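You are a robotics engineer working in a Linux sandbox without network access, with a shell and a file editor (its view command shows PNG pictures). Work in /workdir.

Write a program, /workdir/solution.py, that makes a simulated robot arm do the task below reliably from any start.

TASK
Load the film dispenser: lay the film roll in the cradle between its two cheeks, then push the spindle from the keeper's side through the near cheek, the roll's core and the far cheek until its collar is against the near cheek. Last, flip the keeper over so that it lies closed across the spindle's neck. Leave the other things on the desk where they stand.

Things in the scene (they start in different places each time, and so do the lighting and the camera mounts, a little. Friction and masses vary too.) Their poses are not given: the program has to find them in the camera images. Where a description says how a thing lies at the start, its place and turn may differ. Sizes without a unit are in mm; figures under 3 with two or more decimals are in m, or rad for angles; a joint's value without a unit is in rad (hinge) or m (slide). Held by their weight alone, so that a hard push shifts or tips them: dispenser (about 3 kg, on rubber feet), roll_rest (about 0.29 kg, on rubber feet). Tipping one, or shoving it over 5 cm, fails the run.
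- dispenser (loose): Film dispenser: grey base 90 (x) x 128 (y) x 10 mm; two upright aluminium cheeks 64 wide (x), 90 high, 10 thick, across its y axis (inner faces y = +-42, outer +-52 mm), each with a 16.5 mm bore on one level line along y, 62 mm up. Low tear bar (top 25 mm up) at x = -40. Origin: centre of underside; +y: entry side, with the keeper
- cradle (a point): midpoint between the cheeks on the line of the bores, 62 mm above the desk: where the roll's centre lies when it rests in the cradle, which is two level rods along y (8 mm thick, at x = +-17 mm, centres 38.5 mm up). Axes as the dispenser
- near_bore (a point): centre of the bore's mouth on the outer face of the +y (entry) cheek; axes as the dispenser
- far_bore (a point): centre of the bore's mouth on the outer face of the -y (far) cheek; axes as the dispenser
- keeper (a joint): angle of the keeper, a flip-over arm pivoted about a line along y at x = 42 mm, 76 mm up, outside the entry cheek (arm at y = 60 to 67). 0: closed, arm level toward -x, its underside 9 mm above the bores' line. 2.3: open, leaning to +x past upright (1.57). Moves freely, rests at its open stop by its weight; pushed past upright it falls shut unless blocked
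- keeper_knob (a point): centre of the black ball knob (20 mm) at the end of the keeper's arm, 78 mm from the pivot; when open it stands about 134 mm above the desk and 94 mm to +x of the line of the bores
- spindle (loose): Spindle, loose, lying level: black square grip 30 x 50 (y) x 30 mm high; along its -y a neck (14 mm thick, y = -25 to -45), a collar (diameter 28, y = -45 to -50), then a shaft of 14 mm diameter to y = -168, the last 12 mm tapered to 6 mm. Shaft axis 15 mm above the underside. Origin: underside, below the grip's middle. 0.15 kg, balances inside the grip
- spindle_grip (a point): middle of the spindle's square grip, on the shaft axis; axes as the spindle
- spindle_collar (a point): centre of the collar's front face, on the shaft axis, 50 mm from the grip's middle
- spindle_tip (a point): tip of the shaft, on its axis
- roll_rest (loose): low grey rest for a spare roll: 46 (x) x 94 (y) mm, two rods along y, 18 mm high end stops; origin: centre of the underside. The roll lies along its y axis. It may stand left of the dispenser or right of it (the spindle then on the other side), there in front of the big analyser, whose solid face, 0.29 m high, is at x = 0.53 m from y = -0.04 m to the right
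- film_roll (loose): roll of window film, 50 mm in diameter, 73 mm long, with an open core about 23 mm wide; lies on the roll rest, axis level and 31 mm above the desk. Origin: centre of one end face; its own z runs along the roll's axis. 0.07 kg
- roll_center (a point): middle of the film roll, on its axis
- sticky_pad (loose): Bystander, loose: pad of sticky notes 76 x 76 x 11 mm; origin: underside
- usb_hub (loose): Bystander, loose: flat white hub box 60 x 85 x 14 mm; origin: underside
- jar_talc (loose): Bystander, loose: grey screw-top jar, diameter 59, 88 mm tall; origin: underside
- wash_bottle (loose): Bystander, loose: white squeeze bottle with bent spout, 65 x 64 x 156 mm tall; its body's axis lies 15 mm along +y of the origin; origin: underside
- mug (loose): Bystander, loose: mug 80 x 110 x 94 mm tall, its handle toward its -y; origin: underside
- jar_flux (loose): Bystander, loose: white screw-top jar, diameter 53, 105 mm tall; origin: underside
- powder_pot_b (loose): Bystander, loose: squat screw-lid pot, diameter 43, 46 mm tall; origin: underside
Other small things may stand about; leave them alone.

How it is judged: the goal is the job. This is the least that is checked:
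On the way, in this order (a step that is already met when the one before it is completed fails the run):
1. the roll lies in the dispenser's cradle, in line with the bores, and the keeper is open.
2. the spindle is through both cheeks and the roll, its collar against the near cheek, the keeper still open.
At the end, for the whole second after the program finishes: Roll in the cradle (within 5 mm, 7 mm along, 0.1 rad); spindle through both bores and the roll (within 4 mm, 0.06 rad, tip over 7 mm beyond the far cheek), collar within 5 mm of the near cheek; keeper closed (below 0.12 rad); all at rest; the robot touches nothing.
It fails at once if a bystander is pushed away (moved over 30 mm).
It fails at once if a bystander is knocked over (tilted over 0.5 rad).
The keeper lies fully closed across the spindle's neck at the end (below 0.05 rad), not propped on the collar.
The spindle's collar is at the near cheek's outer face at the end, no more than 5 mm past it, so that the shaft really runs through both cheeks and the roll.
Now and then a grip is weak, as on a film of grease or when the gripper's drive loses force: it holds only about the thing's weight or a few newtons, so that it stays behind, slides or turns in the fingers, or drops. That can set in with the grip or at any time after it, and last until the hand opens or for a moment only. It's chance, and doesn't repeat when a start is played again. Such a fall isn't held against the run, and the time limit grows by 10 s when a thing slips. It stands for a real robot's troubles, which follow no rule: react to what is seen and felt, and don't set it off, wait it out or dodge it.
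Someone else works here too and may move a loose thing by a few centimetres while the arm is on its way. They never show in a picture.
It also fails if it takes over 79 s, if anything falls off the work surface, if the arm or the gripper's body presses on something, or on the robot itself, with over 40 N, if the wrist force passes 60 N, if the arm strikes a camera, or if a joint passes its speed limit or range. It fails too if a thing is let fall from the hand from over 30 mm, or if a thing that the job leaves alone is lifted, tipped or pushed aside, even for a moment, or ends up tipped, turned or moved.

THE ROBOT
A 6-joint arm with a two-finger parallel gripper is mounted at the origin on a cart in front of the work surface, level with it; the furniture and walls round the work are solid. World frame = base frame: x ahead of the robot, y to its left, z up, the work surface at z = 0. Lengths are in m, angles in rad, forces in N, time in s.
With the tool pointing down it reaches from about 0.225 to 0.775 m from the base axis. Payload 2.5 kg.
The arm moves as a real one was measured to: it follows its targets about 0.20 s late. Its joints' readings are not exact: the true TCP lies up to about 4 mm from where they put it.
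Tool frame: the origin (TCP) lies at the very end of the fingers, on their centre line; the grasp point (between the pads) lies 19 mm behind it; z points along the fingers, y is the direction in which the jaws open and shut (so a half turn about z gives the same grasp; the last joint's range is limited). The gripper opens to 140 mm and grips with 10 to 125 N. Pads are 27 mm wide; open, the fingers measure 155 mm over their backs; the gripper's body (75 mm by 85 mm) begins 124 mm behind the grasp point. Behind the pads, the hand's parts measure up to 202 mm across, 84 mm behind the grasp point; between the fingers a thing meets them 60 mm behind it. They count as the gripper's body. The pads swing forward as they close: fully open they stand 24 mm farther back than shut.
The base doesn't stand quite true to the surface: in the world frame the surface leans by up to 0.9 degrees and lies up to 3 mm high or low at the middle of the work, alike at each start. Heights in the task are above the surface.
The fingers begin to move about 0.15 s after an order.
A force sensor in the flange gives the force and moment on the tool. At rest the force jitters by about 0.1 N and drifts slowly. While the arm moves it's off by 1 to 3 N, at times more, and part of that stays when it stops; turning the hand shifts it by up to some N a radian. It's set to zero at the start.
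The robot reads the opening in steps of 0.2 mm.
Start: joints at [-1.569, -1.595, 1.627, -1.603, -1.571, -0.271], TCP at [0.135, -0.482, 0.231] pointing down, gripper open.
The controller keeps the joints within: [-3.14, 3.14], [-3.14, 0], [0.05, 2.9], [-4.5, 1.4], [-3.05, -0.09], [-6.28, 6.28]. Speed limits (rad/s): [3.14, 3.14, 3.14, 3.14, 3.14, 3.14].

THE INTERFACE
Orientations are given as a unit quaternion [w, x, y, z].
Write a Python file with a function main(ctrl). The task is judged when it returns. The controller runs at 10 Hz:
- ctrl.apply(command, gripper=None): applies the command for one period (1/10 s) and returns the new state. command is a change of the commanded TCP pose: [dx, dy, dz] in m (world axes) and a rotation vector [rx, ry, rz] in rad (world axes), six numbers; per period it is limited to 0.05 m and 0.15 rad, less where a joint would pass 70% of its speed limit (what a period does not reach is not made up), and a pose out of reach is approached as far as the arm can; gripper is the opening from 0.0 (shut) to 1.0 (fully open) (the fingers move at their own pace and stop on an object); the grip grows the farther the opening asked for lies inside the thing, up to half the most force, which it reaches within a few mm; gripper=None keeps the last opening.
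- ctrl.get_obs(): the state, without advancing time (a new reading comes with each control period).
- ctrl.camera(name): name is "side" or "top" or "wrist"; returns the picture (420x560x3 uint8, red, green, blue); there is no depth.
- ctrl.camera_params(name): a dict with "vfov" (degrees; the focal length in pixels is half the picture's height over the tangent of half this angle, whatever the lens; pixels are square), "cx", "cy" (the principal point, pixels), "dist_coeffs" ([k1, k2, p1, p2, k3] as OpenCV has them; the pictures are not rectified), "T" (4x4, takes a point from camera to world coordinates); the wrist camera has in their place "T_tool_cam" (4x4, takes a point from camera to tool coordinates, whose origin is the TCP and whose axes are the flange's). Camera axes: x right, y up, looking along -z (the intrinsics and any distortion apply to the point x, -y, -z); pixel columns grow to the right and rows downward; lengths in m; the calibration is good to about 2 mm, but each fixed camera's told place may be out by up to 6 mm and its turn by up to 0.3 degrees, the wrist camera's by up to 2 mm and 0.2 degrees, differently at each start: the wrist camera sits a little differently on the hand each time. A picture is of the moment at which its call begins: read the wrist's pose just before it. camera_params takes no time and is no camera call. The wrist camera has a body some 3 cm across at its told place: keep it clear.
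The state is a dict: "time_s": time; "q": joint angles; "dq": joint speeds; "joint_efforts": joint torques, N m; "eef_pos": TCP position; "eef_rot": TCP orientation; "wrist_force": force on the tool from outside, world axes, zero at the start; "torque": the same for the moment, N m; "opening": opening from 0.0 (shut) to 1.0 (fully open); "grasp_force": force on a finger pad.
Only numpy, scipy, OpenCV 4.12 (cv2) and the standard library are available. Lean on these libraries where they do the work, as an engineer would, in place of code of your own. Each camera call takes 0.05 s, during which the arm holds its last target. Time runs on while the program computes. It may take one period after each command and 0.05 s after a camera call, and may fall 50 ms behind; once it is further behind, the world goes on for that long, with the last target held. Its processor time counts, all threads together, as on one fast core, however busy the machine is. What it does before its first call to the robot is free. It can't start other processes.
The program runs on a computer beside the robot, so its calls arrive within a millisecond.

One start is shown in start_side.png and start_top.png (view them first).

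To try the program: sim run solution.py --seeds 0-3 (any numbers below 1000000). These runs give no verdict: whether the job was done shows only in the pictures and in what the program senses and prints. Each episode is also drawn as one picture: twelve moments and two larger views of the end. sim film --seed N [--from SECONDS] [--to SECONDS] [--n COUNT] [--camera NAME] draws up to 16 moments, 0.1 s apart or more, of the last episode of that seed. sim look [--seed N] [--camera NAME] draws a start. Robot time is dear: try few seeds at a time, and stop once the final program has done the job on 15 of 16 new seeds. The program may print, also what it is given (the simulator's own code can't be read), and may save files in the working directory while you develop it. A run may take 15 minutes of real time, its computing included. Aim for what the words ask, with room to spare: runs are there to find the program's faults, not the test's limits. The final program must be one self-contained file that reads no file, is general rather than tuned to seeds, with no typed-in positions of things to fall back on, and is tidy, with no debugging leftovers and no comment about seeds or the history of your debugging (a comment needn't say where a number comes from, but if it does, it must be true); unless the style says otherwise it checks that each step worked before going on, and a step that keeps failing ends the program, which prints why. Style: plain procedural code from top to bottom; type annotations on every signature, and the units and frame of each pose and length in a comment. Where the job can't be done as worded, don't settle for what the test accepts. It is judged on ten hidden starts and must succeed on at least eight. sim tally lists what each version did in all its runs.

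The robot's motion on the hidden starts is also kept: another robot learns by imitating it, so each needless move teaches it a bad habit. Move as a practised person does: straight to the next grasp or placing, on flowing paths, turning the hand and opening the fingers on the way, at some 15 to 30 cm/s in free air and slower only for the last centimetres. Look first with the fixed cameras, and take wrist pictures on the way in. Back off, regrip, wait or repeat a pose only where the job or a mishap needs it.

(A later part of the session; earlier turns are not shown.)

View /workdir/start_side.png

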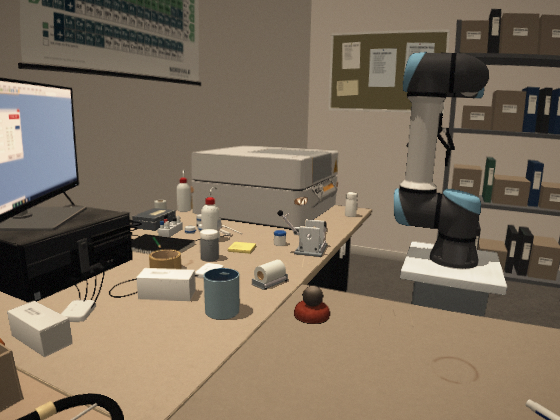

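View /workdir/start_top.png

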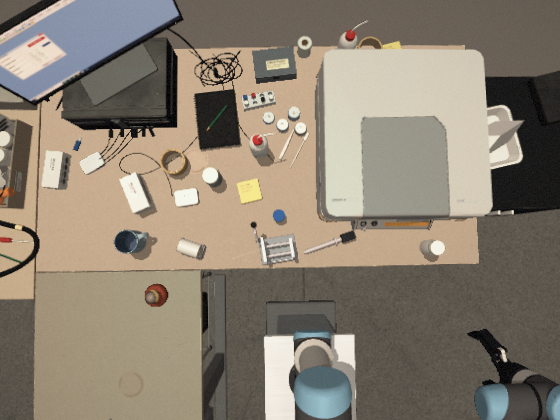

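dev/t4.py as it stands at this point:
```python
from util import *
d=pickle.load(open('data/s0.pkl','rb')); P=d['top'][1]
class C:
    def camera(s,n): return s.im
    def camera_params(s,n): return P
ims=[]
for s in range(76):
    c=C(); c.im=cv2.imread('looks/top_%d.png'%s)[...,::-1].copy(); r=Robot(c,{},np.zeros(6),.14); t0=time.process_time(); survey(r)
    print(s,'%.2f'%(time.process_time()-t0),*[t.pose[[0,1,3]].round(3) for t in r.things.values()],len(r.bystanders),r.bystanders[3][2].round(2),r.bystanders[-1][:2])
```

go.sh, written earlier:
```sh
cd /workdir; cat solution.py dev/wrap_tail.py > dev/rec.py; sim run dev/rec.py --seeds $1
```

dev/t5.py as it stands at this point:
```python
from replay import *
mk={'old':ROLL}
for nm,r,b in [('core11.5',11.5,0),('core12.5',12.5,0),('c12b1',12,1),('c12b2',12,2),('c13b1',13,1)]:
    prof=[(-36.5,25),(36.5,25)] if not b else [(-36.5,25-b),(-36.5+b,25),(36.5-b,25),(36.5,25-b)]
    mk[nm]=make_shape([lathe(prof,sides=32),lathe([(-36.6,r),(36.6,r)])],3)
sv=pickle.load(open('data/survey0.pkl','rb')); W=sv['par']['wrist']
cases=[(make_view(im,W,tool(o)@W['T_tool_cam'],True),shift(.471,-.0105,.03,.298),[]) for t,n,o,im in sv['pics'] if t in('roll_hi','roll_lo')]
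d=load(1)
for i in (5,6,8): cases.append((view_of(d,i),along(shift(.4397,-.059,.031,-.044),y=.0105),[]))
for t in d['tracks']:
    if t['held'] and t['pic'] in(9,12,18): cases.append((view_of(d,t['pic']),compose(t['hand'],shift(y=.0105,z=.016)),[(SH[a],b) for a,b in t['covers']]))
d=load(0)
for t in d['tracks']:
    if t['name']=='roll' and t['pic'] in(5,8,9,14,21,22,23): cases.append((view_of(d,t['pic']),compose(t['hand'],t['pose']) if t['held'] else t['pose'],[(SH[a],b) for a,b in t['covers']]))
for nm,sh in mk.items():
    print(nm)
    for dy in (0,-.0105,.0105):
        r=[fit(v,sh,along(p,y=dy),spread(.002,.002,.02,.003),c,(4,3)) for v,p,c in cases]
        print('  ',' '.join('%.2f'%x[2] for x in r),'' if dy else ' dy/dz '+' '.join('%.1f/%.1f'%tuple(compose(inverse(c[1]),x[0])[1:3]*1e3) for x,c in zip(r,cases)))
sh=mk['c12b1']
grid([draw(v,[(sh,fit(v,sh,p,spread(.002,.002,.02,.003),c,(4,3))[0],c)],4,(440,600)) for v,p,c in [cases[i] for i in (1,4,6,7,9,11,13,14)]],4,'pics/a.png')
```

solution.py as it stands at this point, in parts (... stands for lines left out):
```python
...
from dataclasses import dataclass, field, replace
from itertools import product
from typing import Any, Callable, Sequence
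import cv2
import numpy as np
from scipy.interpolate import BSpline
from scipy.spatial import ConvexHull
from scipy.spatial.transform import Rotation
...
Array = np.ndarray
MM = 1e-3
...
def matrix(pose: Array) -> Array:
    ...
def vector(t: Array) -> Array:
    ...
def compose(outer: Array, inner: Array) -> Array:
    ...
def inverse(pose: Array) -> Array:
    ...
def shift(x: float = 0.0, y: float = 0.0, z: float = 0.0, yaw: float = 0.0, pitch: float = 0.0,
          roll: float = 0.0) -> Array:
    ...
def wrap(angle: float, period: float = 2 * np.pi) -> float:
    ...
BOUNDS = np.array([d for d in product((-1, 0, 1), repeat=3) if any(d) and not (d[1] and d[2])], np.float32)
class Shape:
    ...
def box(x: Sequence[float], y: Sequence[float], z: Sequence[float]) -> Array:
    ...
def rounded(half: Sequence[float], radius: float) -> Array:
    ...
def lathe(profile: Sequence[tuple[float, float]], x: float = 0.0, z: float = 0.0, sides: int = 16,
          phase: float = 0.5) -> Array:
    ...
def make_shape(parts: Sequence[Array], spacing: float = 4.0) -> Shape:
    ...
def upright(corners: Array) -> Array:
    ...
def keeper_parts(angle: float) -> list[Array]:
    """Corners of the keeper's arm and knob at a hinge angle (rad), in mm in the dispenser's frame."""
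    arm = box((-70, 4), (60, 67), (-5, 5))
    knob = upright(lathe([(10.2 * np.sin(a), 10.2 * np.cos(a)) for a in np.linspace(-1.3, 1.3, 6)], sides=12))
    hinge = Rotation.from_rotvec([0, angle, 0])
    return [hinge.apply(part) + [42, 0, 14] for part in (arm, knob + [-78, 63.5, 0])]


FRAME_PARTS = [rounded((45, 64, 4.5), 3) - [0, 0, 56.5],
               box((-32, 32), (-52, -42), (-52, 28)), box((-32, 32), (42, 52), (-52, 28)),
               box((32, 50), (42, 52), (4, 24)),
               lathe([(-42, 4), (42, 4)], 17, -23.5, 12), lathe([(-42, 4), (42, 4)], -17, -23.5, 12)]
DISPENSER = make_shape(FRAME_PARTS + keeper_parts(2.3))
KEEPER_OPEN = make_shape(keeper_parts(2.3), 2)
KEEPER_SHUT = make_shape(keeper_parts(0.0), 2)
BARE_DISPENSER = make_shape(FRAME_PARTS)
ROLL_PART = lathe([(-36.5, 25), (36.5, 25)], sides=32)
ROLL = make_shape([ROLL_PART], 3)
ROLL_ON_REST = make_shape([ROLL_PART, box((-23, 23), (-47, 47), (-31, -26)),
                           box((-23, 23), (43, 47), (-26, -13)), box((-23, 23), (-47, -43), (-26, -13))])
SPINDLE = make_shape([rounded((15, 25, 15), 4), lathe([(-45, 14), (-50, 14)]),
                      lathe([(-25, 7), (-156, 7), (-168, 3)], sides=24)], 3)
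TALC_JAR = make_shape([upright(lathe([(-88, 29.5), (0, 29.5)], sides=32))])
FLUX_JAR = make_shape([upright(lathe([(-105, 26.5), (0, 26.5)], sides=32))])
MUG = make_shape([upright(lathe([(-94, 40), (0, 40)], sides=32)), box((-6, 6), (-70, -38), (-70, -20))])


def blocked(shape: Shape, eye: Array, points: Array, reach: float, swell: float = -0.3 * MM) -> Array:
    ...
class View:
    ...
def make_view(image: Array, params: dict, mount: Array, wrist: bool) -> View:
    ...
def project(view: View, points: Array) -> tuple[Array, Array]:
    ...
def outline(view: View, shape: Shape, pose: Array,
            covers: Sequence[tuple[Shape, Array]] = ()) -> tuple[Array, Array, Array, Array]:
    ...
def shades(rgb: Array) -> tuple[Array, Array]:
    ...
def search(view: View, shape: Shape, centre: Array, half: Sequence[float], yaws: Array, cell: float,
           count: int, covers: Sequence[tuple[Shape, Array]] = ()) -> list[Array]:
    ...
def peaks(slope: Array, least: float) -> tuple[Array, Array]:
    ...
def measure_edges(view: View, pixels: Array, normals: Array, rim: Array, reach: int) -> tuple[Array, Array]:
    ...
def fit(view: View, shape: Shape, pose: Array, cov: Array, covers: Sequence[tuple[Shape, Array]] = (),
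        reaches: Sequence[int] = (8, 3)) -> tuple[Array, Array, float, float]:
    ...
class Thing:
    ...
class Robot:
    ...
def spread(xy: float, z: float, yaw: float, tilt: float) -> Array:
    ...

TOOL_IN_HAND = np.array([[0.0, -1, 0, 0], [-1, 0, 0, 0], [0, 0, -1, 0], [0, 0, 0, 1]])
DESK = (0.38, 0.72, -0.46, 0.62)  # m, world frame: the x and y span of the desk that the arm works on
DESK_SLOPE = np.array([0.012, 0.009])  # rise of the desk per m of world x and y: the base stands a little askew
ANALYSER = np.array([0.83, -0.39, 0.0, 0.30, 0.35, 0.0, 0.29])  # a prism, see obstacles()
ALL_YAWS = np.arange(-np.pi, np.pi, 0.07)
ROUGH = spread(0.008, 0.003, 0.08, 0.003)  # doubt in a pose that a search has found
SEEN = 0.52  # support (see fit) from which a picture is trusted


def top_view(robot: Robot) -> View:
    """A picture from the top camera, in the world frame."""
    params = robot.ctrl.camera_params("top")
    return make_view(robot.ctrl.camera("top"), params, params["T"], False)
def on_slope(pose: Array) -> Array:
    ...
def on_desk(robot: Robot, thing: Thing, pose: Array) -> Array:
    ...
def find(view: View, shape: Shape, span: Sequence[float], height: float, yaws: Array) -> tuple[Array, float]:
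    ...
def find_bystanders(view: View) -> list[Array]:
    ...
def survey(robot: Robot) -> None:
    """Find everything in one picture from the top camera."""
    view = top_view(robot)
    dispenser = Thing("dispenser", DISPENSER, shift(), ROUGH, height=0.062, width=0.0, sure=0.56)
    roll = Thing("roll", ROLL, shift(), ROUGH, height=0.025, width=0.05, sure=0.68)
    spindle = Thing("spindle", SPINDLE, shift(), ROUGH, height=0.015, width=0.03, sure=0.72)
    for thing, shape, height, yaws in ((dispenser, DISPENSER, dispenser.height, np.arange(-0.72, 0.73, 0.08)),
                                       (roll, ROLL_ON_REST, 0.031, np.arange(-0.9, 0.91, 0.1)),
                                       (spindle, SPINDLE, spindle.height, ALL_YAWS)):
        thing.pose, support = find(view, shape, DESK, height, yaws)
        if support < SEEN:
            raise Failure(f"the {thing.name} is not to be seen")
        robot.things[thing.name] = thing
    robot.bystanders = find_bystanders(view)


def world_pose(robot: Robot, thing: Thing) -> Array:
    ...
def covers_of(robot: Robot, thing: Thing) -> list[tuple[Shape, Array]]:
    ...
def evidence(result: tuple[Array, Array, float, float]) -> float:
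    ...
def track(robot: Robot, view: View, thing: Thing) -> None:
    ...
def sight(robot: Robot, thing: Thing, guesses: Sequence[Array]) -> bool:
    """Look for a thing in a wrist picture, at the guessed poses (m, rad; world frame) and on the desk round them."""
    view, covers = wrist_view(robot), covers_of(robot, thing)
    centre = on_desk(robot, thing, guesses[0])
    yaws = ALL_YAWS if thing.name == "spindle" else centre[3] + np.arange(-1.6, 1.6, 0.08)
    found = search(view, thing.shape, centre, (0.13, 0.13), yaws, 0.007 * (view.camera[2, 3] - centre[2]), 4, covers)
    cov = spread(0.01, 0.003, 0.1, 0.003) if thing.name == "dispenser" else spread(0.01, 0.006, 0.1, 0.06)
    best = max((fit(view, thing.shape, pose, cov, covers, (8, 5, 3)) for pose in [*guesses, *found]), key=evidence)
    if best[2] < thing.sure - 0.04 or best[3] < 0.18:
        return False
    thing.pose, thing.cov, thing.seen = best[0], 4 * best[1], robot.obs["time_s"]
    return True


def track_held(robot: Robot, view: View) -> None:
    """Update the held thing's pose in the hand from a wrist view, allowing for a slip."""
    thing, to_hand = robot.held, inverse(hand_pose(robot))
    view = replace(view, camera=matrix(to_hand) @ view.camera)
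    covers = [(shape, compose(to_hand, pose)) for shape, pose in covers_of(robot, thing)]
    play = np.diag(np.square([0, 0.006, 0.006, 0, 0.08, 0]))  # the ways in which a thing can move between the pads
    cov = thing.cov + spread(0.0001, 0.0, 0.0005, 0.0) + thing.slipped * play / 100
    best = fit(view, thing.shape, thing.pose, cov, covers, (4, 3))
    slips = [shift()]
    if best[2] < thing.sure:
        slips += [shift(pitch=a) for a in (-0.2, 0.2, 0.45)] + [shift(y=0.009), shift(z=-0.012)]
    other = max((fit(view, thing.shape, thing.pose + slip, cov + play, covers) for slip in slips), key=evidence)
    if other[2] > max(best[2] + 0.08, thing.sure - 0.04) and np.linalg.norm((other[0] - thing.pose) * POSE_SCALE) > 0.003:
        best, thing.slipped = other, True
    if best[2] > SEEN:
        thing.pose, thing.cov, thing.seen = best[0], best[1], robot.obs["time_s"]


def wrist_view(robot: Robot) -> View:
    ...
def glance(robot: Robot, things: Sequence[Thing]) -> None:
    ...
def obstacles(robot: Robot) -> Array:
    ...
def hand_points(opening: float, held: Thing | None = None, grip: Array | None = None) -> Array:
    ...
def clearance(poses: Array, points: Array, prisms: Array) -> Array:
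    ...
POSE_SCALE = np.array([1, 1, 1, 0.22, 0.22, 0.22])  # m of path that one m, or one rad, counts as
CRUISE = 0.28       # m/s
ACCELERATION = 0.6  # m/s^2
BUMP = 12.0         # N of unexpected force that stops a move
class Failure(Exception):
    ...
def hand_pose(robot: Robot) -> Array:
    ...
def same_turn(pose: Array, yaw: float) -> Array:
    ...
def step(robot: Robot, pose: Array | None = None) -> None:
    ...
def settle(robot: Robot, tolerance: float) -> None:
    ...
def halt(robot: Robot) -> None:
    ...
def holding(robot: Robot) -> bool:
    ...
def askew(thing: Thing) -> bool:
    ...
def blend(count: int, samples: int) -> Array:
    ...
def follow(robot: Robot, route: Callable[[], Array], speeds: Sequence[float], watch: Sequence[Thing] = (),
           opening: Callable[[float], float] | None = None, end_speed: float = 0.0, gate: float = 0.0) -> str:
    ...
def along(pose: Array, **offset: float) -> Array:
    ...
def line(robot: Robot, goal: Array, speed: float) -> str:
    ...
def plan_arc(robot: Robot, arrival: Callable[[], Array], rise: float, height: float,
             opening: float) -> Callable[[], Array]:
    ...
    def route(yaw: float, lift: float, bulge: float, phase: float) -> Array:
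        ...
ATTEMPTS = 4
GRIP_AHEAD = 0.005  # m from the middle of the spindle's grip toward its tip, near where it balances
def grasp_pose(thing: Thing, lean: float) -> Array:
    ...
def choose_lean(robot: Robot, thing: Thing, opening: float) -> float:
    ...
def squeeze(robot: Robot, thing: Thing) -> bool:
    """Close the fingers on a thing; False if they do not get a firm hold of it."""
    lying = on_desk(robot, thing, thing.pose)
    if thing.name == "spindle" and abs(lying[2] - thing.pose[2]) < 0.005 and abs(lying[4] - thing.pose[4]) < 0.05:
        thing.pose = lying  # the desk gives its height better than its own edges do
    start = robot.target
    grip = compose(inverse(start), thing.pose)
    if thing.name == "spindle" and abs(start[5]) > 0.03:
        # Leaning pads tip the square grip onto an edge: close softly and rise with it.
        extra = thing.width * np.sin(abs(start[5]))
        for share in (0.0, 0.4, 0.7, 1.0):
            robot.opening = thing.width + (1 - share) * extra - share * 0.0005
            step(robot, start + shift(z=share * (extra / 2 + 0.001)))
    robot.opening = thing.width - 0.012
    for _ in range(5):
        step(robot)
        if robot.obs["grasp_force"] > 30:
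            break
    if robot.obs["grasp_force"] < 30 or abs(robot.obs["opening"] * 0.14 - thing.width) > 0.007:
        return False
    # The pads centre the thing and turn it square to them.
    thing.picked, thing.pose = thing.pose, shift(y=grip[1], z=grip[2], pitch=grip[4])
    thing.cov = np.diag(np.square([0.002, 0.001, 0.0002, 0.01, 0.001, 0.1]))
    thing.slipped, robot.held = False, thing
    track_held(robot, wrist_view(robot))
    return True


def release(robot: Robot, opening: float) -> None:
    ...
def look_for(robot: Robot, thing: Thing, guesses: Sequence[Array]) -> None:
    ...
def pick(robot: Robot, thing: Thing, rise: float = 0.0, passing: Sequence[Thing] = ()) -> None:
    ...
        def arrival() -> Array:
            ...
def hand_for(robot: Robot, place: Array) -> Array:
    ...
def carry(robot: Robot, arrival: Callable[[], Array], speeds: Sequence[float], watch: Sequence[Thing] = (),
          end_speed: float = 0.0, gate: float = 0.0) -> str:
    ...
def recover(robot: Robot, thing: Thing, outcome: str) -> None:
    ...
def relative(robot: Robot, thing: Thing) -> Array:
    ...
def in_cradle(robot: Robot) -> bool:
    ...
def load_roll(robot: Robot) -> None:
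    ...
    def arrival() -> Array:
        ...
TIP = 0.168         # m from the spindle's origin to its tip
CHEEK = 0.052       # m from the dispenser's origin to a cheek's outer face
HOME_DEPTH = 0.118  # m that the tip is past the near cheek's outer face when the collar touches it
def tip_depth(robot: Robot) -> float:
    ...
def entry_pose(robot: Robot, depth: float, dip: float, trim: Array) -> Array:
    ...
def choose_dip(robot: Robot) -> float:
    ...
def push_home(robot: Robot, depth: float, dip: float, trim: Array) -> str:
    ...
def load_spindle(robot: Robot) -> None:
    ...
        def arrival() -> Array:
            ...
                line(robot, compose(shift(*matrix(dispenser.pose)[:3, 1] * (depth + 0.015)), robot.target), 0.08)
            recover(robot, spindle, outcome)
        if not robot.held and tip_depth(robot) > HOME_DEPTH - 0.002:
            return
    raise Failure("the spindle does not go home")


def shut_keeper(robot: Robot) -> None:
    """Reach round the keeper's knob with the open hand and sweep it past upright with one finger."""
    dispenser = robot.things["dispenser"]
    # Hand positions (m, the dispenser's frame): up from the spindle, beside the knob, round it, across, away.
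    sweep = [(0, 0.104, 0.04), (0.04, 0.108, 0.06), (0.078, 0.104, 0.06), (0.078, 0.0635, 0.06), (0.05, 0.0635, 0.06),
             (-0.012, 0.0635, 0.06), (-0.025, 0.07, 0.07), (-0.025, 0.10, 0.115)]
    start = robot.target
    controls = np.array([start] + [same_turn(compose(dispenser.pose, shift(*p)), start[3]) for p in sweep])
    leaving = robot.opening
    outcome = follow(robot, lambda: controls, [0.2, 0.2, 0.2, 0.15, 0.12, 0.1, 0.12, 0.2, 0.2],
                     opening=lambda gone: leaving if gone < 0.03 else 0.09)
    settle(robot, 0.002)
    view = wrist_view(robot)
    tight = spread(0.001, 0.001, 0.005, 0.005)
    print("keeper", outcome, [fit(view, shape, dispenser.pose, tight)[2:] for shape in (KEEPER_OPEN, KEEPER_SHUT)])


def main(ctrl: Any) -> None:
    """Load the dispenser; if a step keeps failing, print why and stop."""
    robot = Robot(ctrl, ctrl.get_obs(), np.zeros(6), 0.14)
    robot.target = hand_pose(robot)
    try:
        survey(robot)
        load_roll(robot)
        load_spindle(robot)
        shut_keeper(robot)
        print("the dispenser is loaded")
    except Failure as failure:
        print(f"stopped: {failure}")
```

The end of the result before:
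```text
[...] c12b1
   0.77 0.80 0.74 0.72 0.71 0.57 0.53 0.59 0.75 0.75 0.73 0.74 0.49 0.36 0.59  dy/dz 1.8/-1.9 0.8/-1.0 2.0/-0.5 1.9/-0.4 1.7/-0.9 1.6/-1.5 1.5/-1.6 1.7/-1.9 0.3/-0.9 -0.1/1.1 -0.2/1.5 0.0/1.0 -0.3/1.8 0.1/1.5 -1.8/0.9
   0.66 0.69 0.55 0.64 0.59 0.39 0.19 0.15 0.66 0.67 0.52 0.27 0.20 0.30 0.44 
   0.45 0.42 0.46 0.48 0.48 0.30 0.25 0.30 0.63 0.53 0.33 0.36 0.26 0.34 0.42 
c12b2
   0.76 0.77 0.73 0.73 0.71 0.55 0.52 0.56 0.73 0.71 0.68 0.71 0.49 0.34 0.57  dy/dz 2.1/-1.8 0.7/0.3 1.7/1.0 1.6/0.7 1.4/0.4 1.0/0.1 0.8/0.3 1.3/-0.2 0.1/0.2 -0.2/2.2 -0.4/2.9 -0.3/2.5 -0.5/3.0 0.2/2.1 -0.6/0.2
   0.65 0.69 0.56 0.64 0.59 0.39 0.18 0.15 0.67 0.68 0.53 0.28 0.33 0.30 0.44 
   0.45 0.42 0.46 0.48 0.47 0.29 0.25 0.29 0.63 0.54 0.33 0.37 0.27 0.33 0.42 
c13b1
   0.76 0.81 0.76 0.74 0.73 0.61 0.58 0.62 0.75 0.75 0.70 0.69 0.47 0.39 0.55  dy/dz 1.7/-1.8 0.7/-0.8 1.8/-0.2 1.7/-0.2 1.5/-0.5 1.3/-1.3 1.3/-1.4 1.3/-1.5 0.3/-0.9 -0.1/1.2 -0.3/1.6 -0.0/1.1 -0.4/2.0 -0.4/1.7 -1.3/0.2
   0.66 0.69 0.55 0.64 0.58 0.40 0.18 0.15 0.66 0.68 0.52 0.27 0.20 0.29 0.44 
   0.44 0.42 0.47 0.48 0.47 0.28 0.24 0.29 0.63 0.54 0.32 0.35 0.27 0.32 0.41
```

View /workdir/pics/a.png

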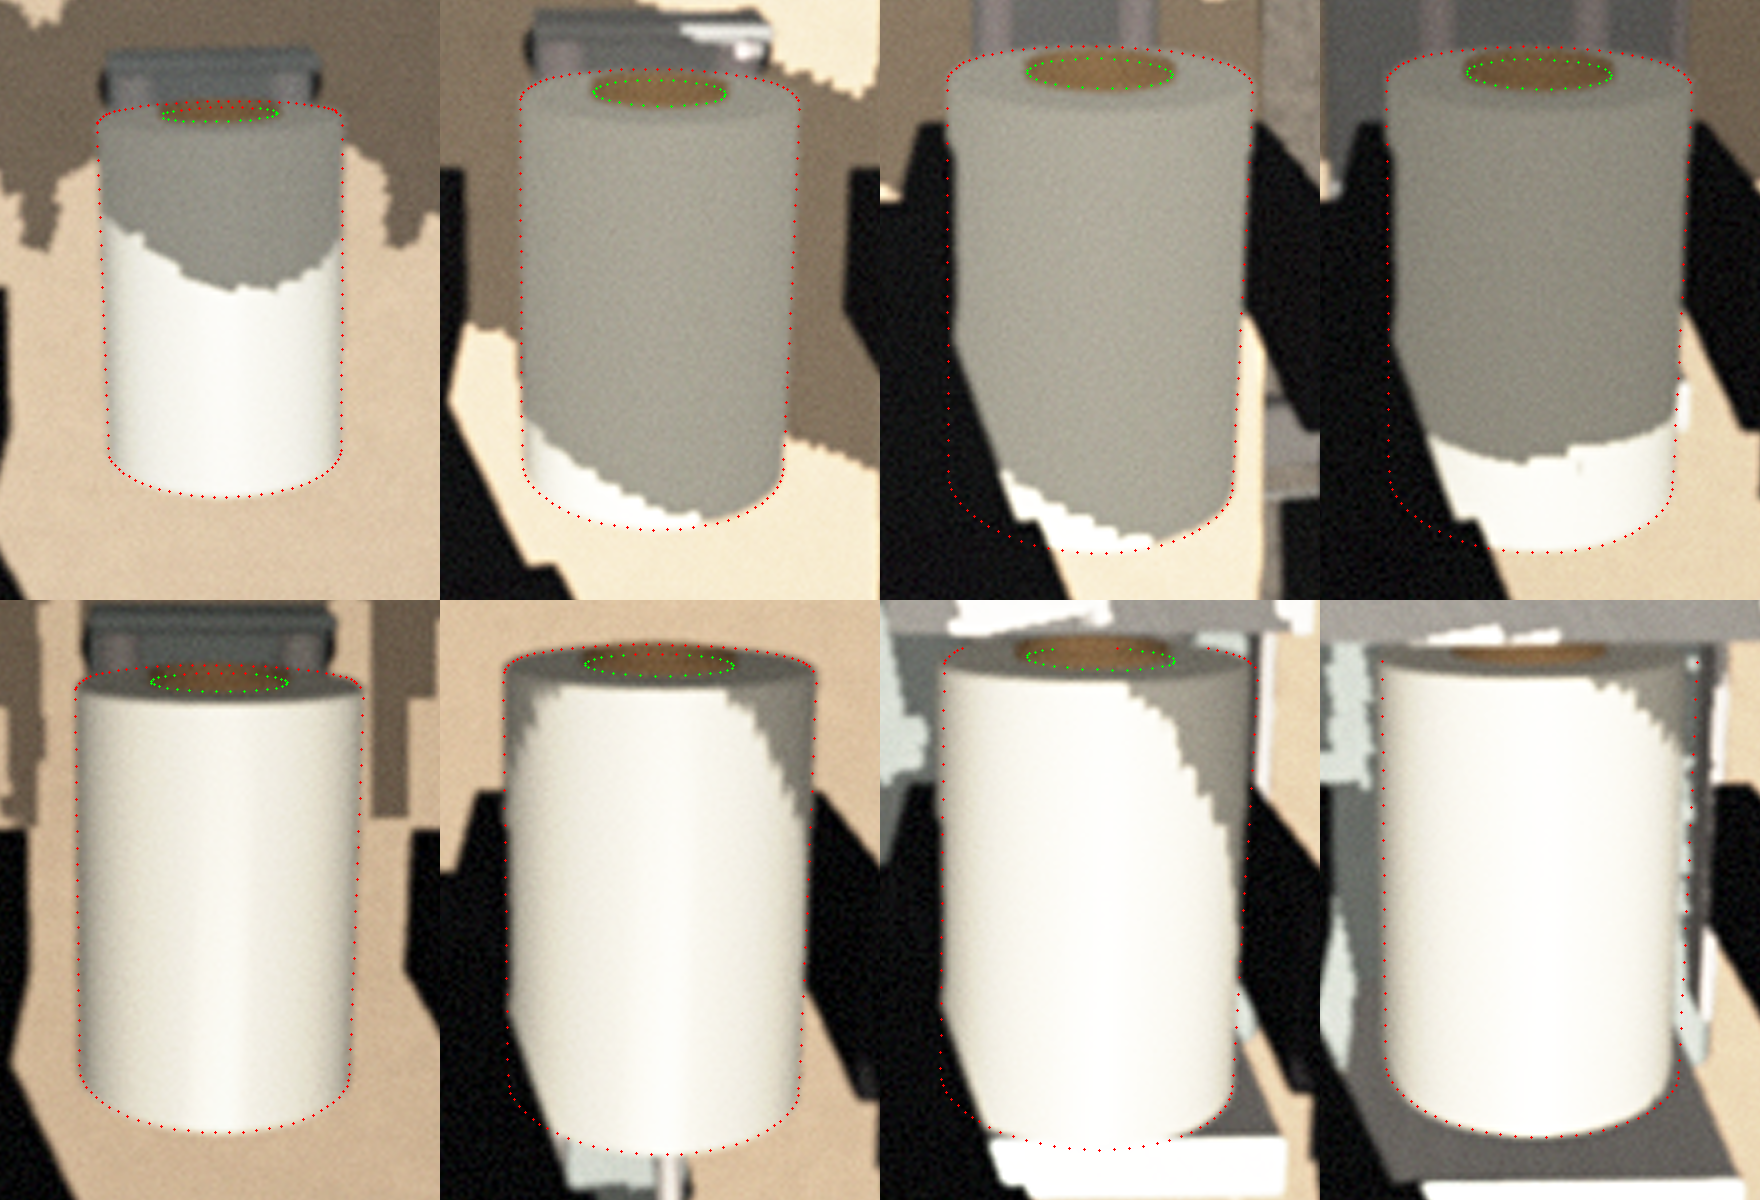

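```bash
cd /workdir; python3 - <<'E'
s=open('dev/t5.py').read()
a=s.index("mk={"); b=s.index("sv=pickle"); c=s.index("for nm,sh in mk")
s=s[:a]+s[b:c]+'''
def parts(P):
    h,b,ch,cr,R=P[:5]
    prof=[(-h,R),(h,R)] if b<.1 else [(-h,R-b),(-h+b,R),(h-b,R),(h,R-b)]
    return [lathe(prof,sides=32),lathe([(-ch,cr),(ch,cr)])]
def rest(P):
    w,y0,y1,z0,z1,bz=P
    return [box((-w,w),(-y1,y1),(z0,bz)),box((-w,w),(y0,y1),(bz,z1)),box((-w,w),(-y1,-y0),(bz,z1))]
def sc(sh,cs): return np.mean([fit(v,sh,p,spread(.002,.002,.02,.003),c,(4,3))[2] for v,p,c in cs])
def opt(P,steps,f):
    best=f(P)
    for it in range(3):
        for i,st in enumerate(steps):
            for sg in(1,-1):
                Q=list(P);Q[i]+=sg*st;v=f(Q)
                if v>best+.002: best,P=v,Q
        print(best,P)
    return P
A=opt([35.5,0,36.5,12.5,25],[.5,.5,.5,.5,.25],lambda P:sc(make_shape(parts(P),3),cases))
B=opt([35.5,1,36.5,12.5,25],[.5,.5,.5,.5,.25],lambda P:sc(make_shape(parts(P),3),cases))
on=[cases[i] for i in(0,1,2,3,4,8,9)]
for PP in(A,B):
  Q=opt([23,43,47,-31,-13,-26],[.5,1,.5,1,1,1],lambda P:sc(make_shape(parts(PP)+rest(P),3),on))
  for sh,cs in((make_shape(parts(PP),3),cases),(make_shape(parts(PP)+rest(Q),3),on)):
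    for dy in (0,-.0105,.0105):
        r=[fit(v,sh,along(p,y=dy),spread(.002,.002,.02,.003),c,(4,3)) for v,p,c in cs]
        print('  ',' '.join('%.2f'%x[2] for x in r),'' if dy else ' dy/dz '+' '.join('%.1f/%.1f'%tuple(compose(inverse(c[1]),x[0])[1:3]*1e3) for x,c in zip(r,cs)))
grid([draw(v,[(sh,fit(v,sh,p,spread(.002,.002,.02,.003),c,(4,3))[0],c)],4,(440,600)) for v,p,c in on],4,'pics/a.png')
'''
open('dev/t6.py','w').write(s)
E
python3 dev/t6.py
```

View /workdir/pics/a.png

```text
0.6617396742523811 [36.0, 0.5, 36.5, 13.0, 25]
0.6685260163444364 [36.0, 0.5, 36.5, 13.5, 25]
0.6685260163444364 [36.0, 0.5, 36.5, 13.5, 25]
0.6617396742523811 [36.0, 0.5, 36.5, 13.0, 25]
0.6685260163444364 [36.0, 0.5, 36.5, 13.5, 25]
0.6685260163444364 [36.0, 0.5, 36.5, 13.5, 25]
0.770327034009237 [23, 43, 47.5, -30, -12, -27]
0.7741478812357094 [23, 43, 47.5, -30, -12, -28]
0.7741478812357094 [23, 43, 47.5, -30, -12, -28]
   0.75 0.79 0.76 0.75 0.73 0.63 0.59 0.65 0.73 0.72 0.71 0.70 0.48 0.45 0.57  dy/dz 2.2/-2.2 0.4/-0.1 1.6/0.4 1.5/0.4 1.2/-0.1 0.9/-0.6 1.0/-0.8 0.9/-0.7 0.2/-0.4 -0.4/1.8 -0.7/2.5 -0.5/1.9 -0.8/3.1 -0.5/1.9 -0.9/-0.0
   0.67 0.71 0.57 0.66 0.60 0.42 0.17 0.15 0.70 0.71 0.57 0.29 0.39 0.31 0.44 
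   0.45 0.41 0.48 0.49 0.47 0.27 0.23 0.28 0.62 0.55 0.37 0.40 0.32 0.38 0.45 
   0.76 0.79 0.79 0.75 0.75 0.80 0.79  dy/dz 0.4/1.2 0.3/0.1 1.8/0.0 1.7/0.1 1.5/-0.5 -0.0/-0.0 -0.3/1.7
   0.34 0.38 0.33 0.36 0.34 0.37 0.37 
   0.39 0.36 0.38 0.43 0.32 0.44 0.41 
0.770327034009237 [23, 43, 47.5, -30, -12, -27]
0.7741478812357094 [23, 43, 47.5, -30, -12, -28]
0.7741478812357094 [23, 43, 47.5, -30, -12, -28]
   0.75 0.79 0.76 0.75 0.73 0.63 0.59 0.65 0.73 0.72 0.71 0.70 0.48 0.45 0.57  dy/dz 2.2/-2.2 0.4/-0.1 1.6/0.4 1.5/0.4 1.2/-0.1 0.9/-0.6 1.0/-0.8 0.9/-0.7 0.2/-0.4 -0.4/1.8 -0.7/2.5 -0.5/1.9 -0.8/3.1 -0.5/1.9 -0.9/-0.0
   0.67 0.71 0.57 0.66 0.60 0.42 0.17 0.15 0.70 0.71 0.57 0.29 0.39 0.31 0.44 
   0.45 0.41 0.48 0.49 0.47 0.27 0.23 0.28 0.62 0.55 0.37 0.40 0.32 0.38 0.45 
   0.76 0.79 0.79 0.75 0.75 0.80 0.79  dy/dz 0.4/1.2 0.3/0.1 1.8/0.0 1.7/0.1 1.5/-0.5 -0.0/-0.0 -0.3/1.7
   0.34 0.38 0.33 0.36 0.34 0.37 0.37 
   0.39 0.36 0.38 0.43 0.32 0.44 0.41
```

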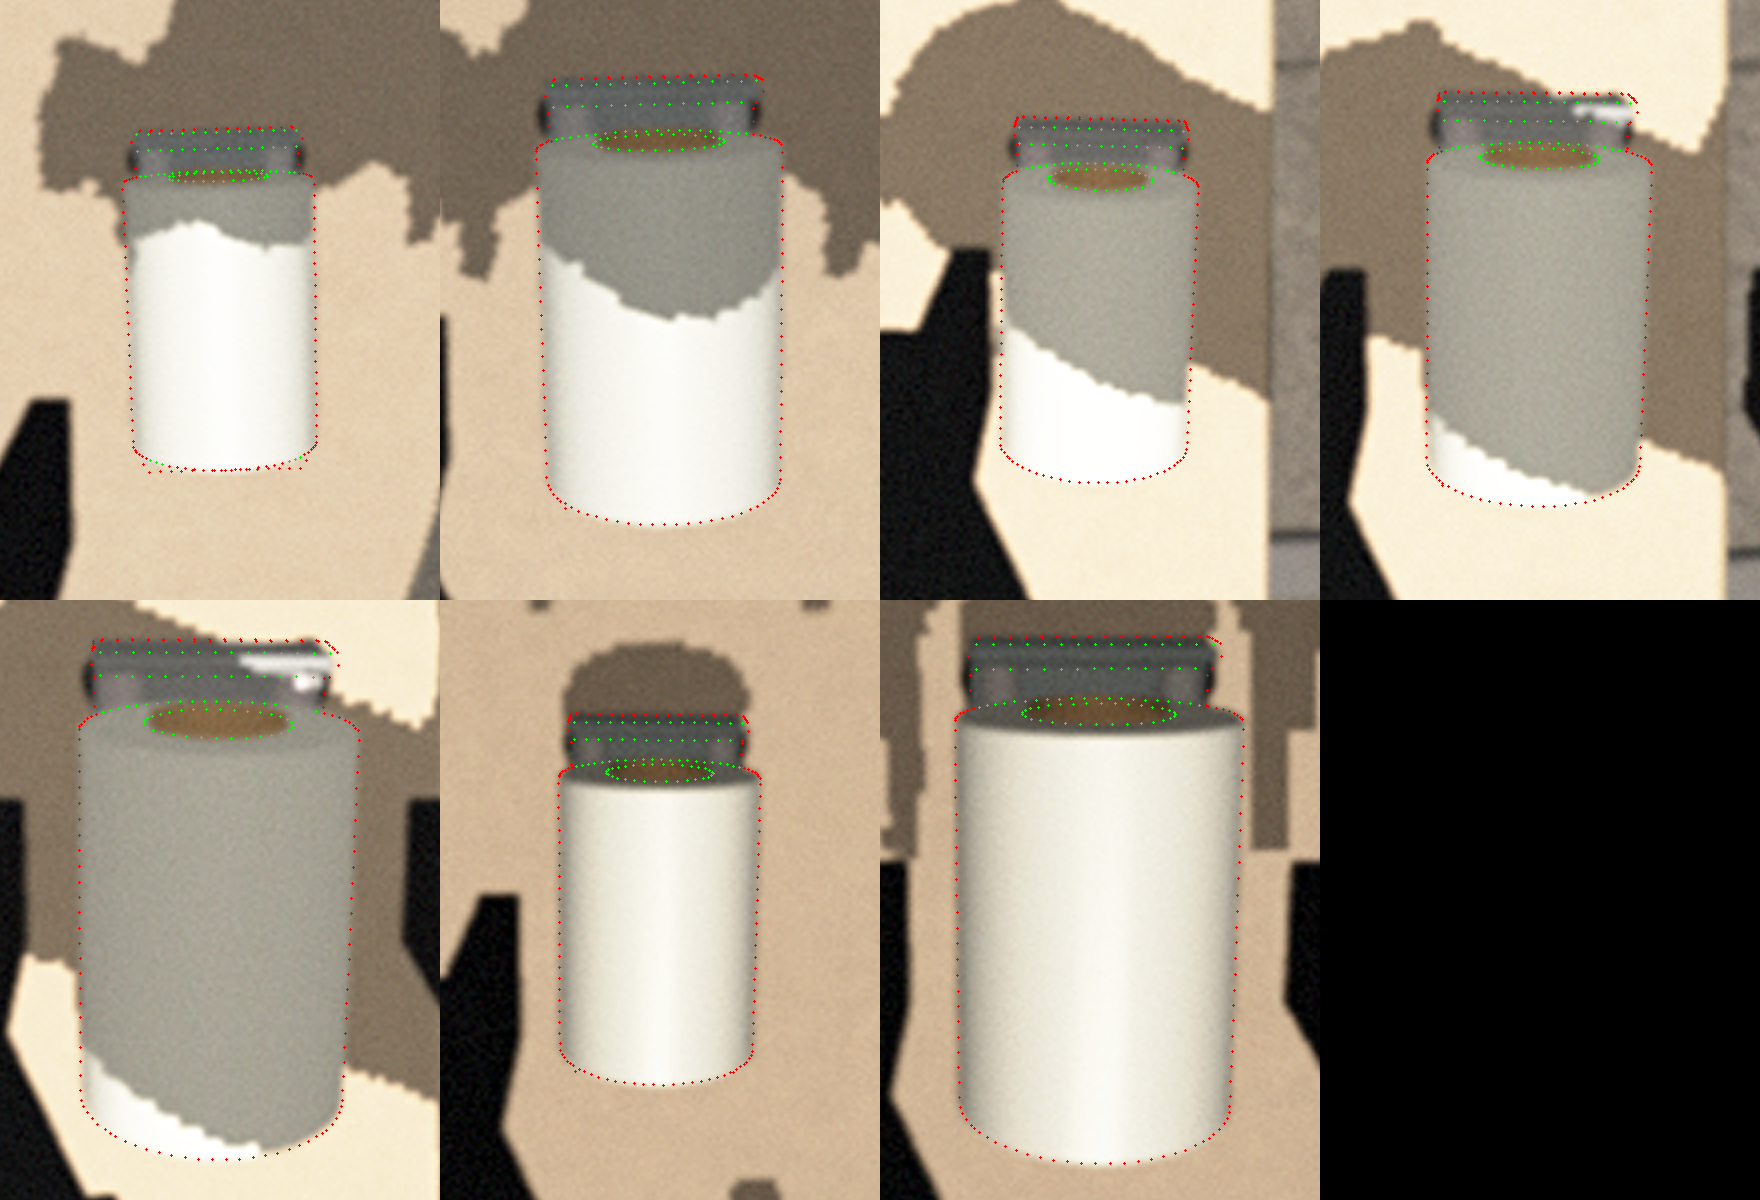

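```bash
cd /workdir; cat > dev/ed.py <<'E'
s=open('/workdir/solution.py').read()
def rep(a,b):
    global s
    assert s.count(a)>=1,a
    s=s.replace(a,b)
def between(a,b,new):
    global s
    i=s.index(a); j=s.index(b,i) if b else len(s); s=s[:i]+new+s[j:]
def save(): open('/workdir/solution.py','w').write(s)
E
cd dev; python3 - <<'E'
from ed import *
between("ROLL_PART =","SPINDLE = make",'''ROLL_PARTS = [lathe([(-36, 24.5), (-35.5, 25), (35.5, 25), (36, 24.5)], sides=32), lathe([(-36.5, 13.5), (36.5, 13.5)])]
ROLL = make_shape(ROLL_PARTS, 3)
ROLL_ON_REST = make_shape(ROLL_PARTS + [box((-23, 23), (-47, 47), (-30, -27)), box((-23, 23), (43, 47), (-27, -13)),
                                        box((-23, 23), (-47, -43), (-27, -13))], 3)
''')
rep("BARE_DISPENSER = make_shape(FRAME_PARTS)\n","")
rep('Thing("roll", ROLL, shift(), ROUGH, height=0.025, width=0.05, sure=0.68)','Thing("roll", ROLL_ON_REST, shift(), ROUGH, height=0.025, width=0.05, sure=0.63)')
between("    for thing, shape, height, yaws in ((disp","        if support < SEEN",'''    for thing, height, yaws in ((dispenser, dispenser.height, np.arange(-0.72, 0.73, 0.08)),
                                (roll, ROLL_ON_REST_HEIGHT, np.arange(-0.9, 0.91, 0.1)),
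                                (spindle, spindle.height, ALL_YAWS)):
        thing.pose, support = find(view, thing.shape, DESK, height, yaws)
''')
rep("SEEN = 0.52","ROLL_ON_REST_HEIGHT = 0.031  # m, of the roll's axis above the desk\nSEEN = 0.52")
between("    found = search(view, thing.shape, centre, (0.13","    thing.pose, thing.cov, thing.seen = best[0], 4",'''    shapes = (ROLL, ROLL_ON_REST) if thing.name == "roll" else (thing.shape,)
    found = search(view, shapes[0], centre, (0.13, 0.13), yaws, 0.007 * (view.camera[2, 3] - centre[2]), 4, covers)
    cov = spread(0.01, 0.003, 0.1, 0.003) if thing.name == "dispenser" else spread(0.01, 0.006, 0.1, 0.06)
    best, shape = max(((fit(view, shape, pose, cov, covers, (8, 5, 3)), shape)
                       for shape in shapes for pose in [*guesses, *found]), key=lambda item: evidence(item[0]))
    if best[2] < thing.sure - 0.04 or best[3] < 0.18:
        return False
    thing.shape = shape
''')
rep("    thing.slipped, robot.held = False, thing\n","    thing.shape = ROLL if thing.name == \"roll\" else thing.shape\n    thing.slipped, robot.held = False, thing\n")
rep("[shift(y=0.009), shift(z=-0.012)]","[shift(y=0.009), shift(y=-0.009), shift(z=-0.012)]")
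rep("max(best[2] + 0.08, thing.sure - 0.04)","max(best[2] + 0.1, thing.sure - 0.1)")
between("def shut_keeper","def main",'''def shut_keeper(robot: Robot) -> None:
    """Reach round the keeper's knob with the open hand and sweep it past upright with one finger."""
    dispenser = robot.things["dispenser"]
    # Hand positions (m, the dispenser's frame): beside the knob, round it, along its arc (the pad
    # grips too well for the knob to slide on it), and away.
    sweep = [(0.004, 0.104, 0.03), (0.04, 0.106, 0.046), (0.078, 0.102, 0.044), (0.076, 0.0635, 0.04),
             (0.055, 0.0635, 0.057), (0.028, 0.0635, 0.075), (-0.008, 0.0635, 0.079), (-0.02, 0.09, 0.11)]
    for _ in range(ATTEMPTS):
        start, leaving = robot.target, robot.opening
        controls = np.array([start] + [same_turn(compose(dispenser.pose, shift(*p)), start[3]) for p in sweep])
        outcome = follow(robot, lambda: controls, [0.2, 0.2, 0.2, 0.15, 0.12, 0.1, 0.12, 0.15, 0.2],
                         opening=lambda gone: leaving if gone < 0.03 else 0.09)
        if outcome != "done":
            line(robot, controls[-1], 0.15)
        for _ in range(3):  # the keeper may still be falling
            settle(robot, 0.002)
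            view = wrist_view(robot)
            track(robot, view, dispenser)
            shut, still_open = (fit(view, shape, dispenser.pose, spread(0.001, 0.001, 0.005, 0.005), reaches=(3,))[2]
                                for shape in (KEEPER_SHUT, KEEPER_OPEN))
            print("keeper", outcome, shut, still_open)
            if shut > max(0.45, still_open):
                return
            step(robot)
            step(robot)
    raise Failure("the keeper does not shut")


''')
save()
E
cd ..; python3 dev/t4.py | awk '{print}' > /tmp/t4.txt; cut -c1-100 /tmp/t4.txt | sed -n '5p;8p;9p;21p;37p;40p;59p'; bash dev/go.sh 2-5
```

```text
4 0.57 [ 0.529  0.192 -0.169] [ 0.431 -0.016  0.003] [0.441 0.28  3.076] 5 -0.01 [0.758 0.176]
7 0.57 [ 0.492  0.079 -0.094] [ 0.508  0.351 -0.163] [ 0.518 -0.152  2.851] 5 0.12 [0.782 0.168]
8 0.57 [0.54  0.094 0.247] [ 0.492 -0.201 -0.198] [ 0.467  0.41  -0.557] 5 0.07 [0.79  0.176]
20 0.56 [0.504 0.09  0.081] [ 0.49   0.402 -0.127] [ 0.465 -0.109 -0.719] 5 0.1 [0.774 0.144]
36 0.55 [ 0.47   0.096 -0.003] [0.497 0.432 0.12 ] [ 0.459 -0.257 -0.995] 5 0.36 [0.758 0.16 ]
39 0.54 [ 0.476  0.146 -0.046] [ 0.497  0.449 -0.21 ] [ 0.496 -0.286 -1.464] 5 0.72 [0.806 0.176]
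seed 2: stopped at 9.15 s: the force at the wrist passed 60 N (9.15 s, 0.33 s of it while the program computed)
  peaks (forces smoothed over 0.04 s; joint_speed as a share of its limit): {'wrist_N': 62.36, 'joint_speed': 0.32}; upsets: ['spindle was moved 19 mm at 8.3 s']
seed 3: ran (24.19 s, 0.39 s of it while the program computed)
  peaks (forces smoothed over 0.04 s; joint_speed as a share of its limit): {'wrist_N': 16.69, 'joint_speed': 0.45}; upsets: ['spindle was moved 25 mm at 5.6 s']
  printed:
    roll [-0.0001  0.0004 -0.0001  0.0072 -0.0055  0.0365] 0.6550348976810637
    spindle done 0.0 [ 0.0002  0.1025 -0.0035 -0.0018 -0.0077  0.0273] 0.11753499989560881
    keeper done 0.18519433227203957 0.12496701341549069
    keeper done 0.7403686816270119 0.12095992719475185
    the dispenser is loaded
    record 3
seed 4: stopped at 34.08 s: the program stopped with an error, or used up its computing time (34.08 s, 2.23 s of it while the program computed)
  peaks (forces smoothed over 0.04 s; joint_speed as a share of its limit): {'wrist_N': 13.41, 'joint_speed': 0.29}
  printed:
    Traceback (most recent call last):
      File "/workdir/dev/rec.py", line 1137, in main
        print('record',k); pickle.dump(REC,f); f.close()
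                           ~~~~~~~~~~~^^^^^^^
    OSError: [Errno 27] File too large
    carrying the roll: unseen
    carrying the roll: unseen
    carrying the roll: unseen
    carrying the roll: unseen
    carrying the roll: unseen
    stopped: the roll does not get into the cradle
    record 4
seed 5: stopped at 11.12 s: the force at the wrist passed 60 N (11.12 s, 0.46 s of it while the program computed)
  peaks (forces smoothed over 0.04 s; joint_speed as a share of its limit): {'wrist_N': 60.57, 'joint_speed': 0.33}
  printed:
    carrying the roll: bumped
    carrying the roll: slipped
seed 2 drawn, picture: /workdir/pics/film_9_2.png
seed 3 drawn, picture: /workdir/pics/film_9_3.png
seed 4 drawn, picture: /workdir/pics/film_9_4.png
seed 5 drawn, picture: /workdir/pics/film_9_5.png
4 run
Traceback (most recent call last):
  File "/workdir/dev/t4.py", line 8, in <module>
    c=C(); c.im=cv2.imread('looks/top_%d.png'%s)[...,::-1].copy(); r=Robot(c,{},np.zeros(6),.14); t0=time.process_time(); survey(r)
                                                                                                                          ~~~~~~^^^
  File "/workdir/solution.py", line 463, in survey
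    raise Failure(f"the {thing.name} is not to be seen")
solution.Failure: the roll is not to be seen
```

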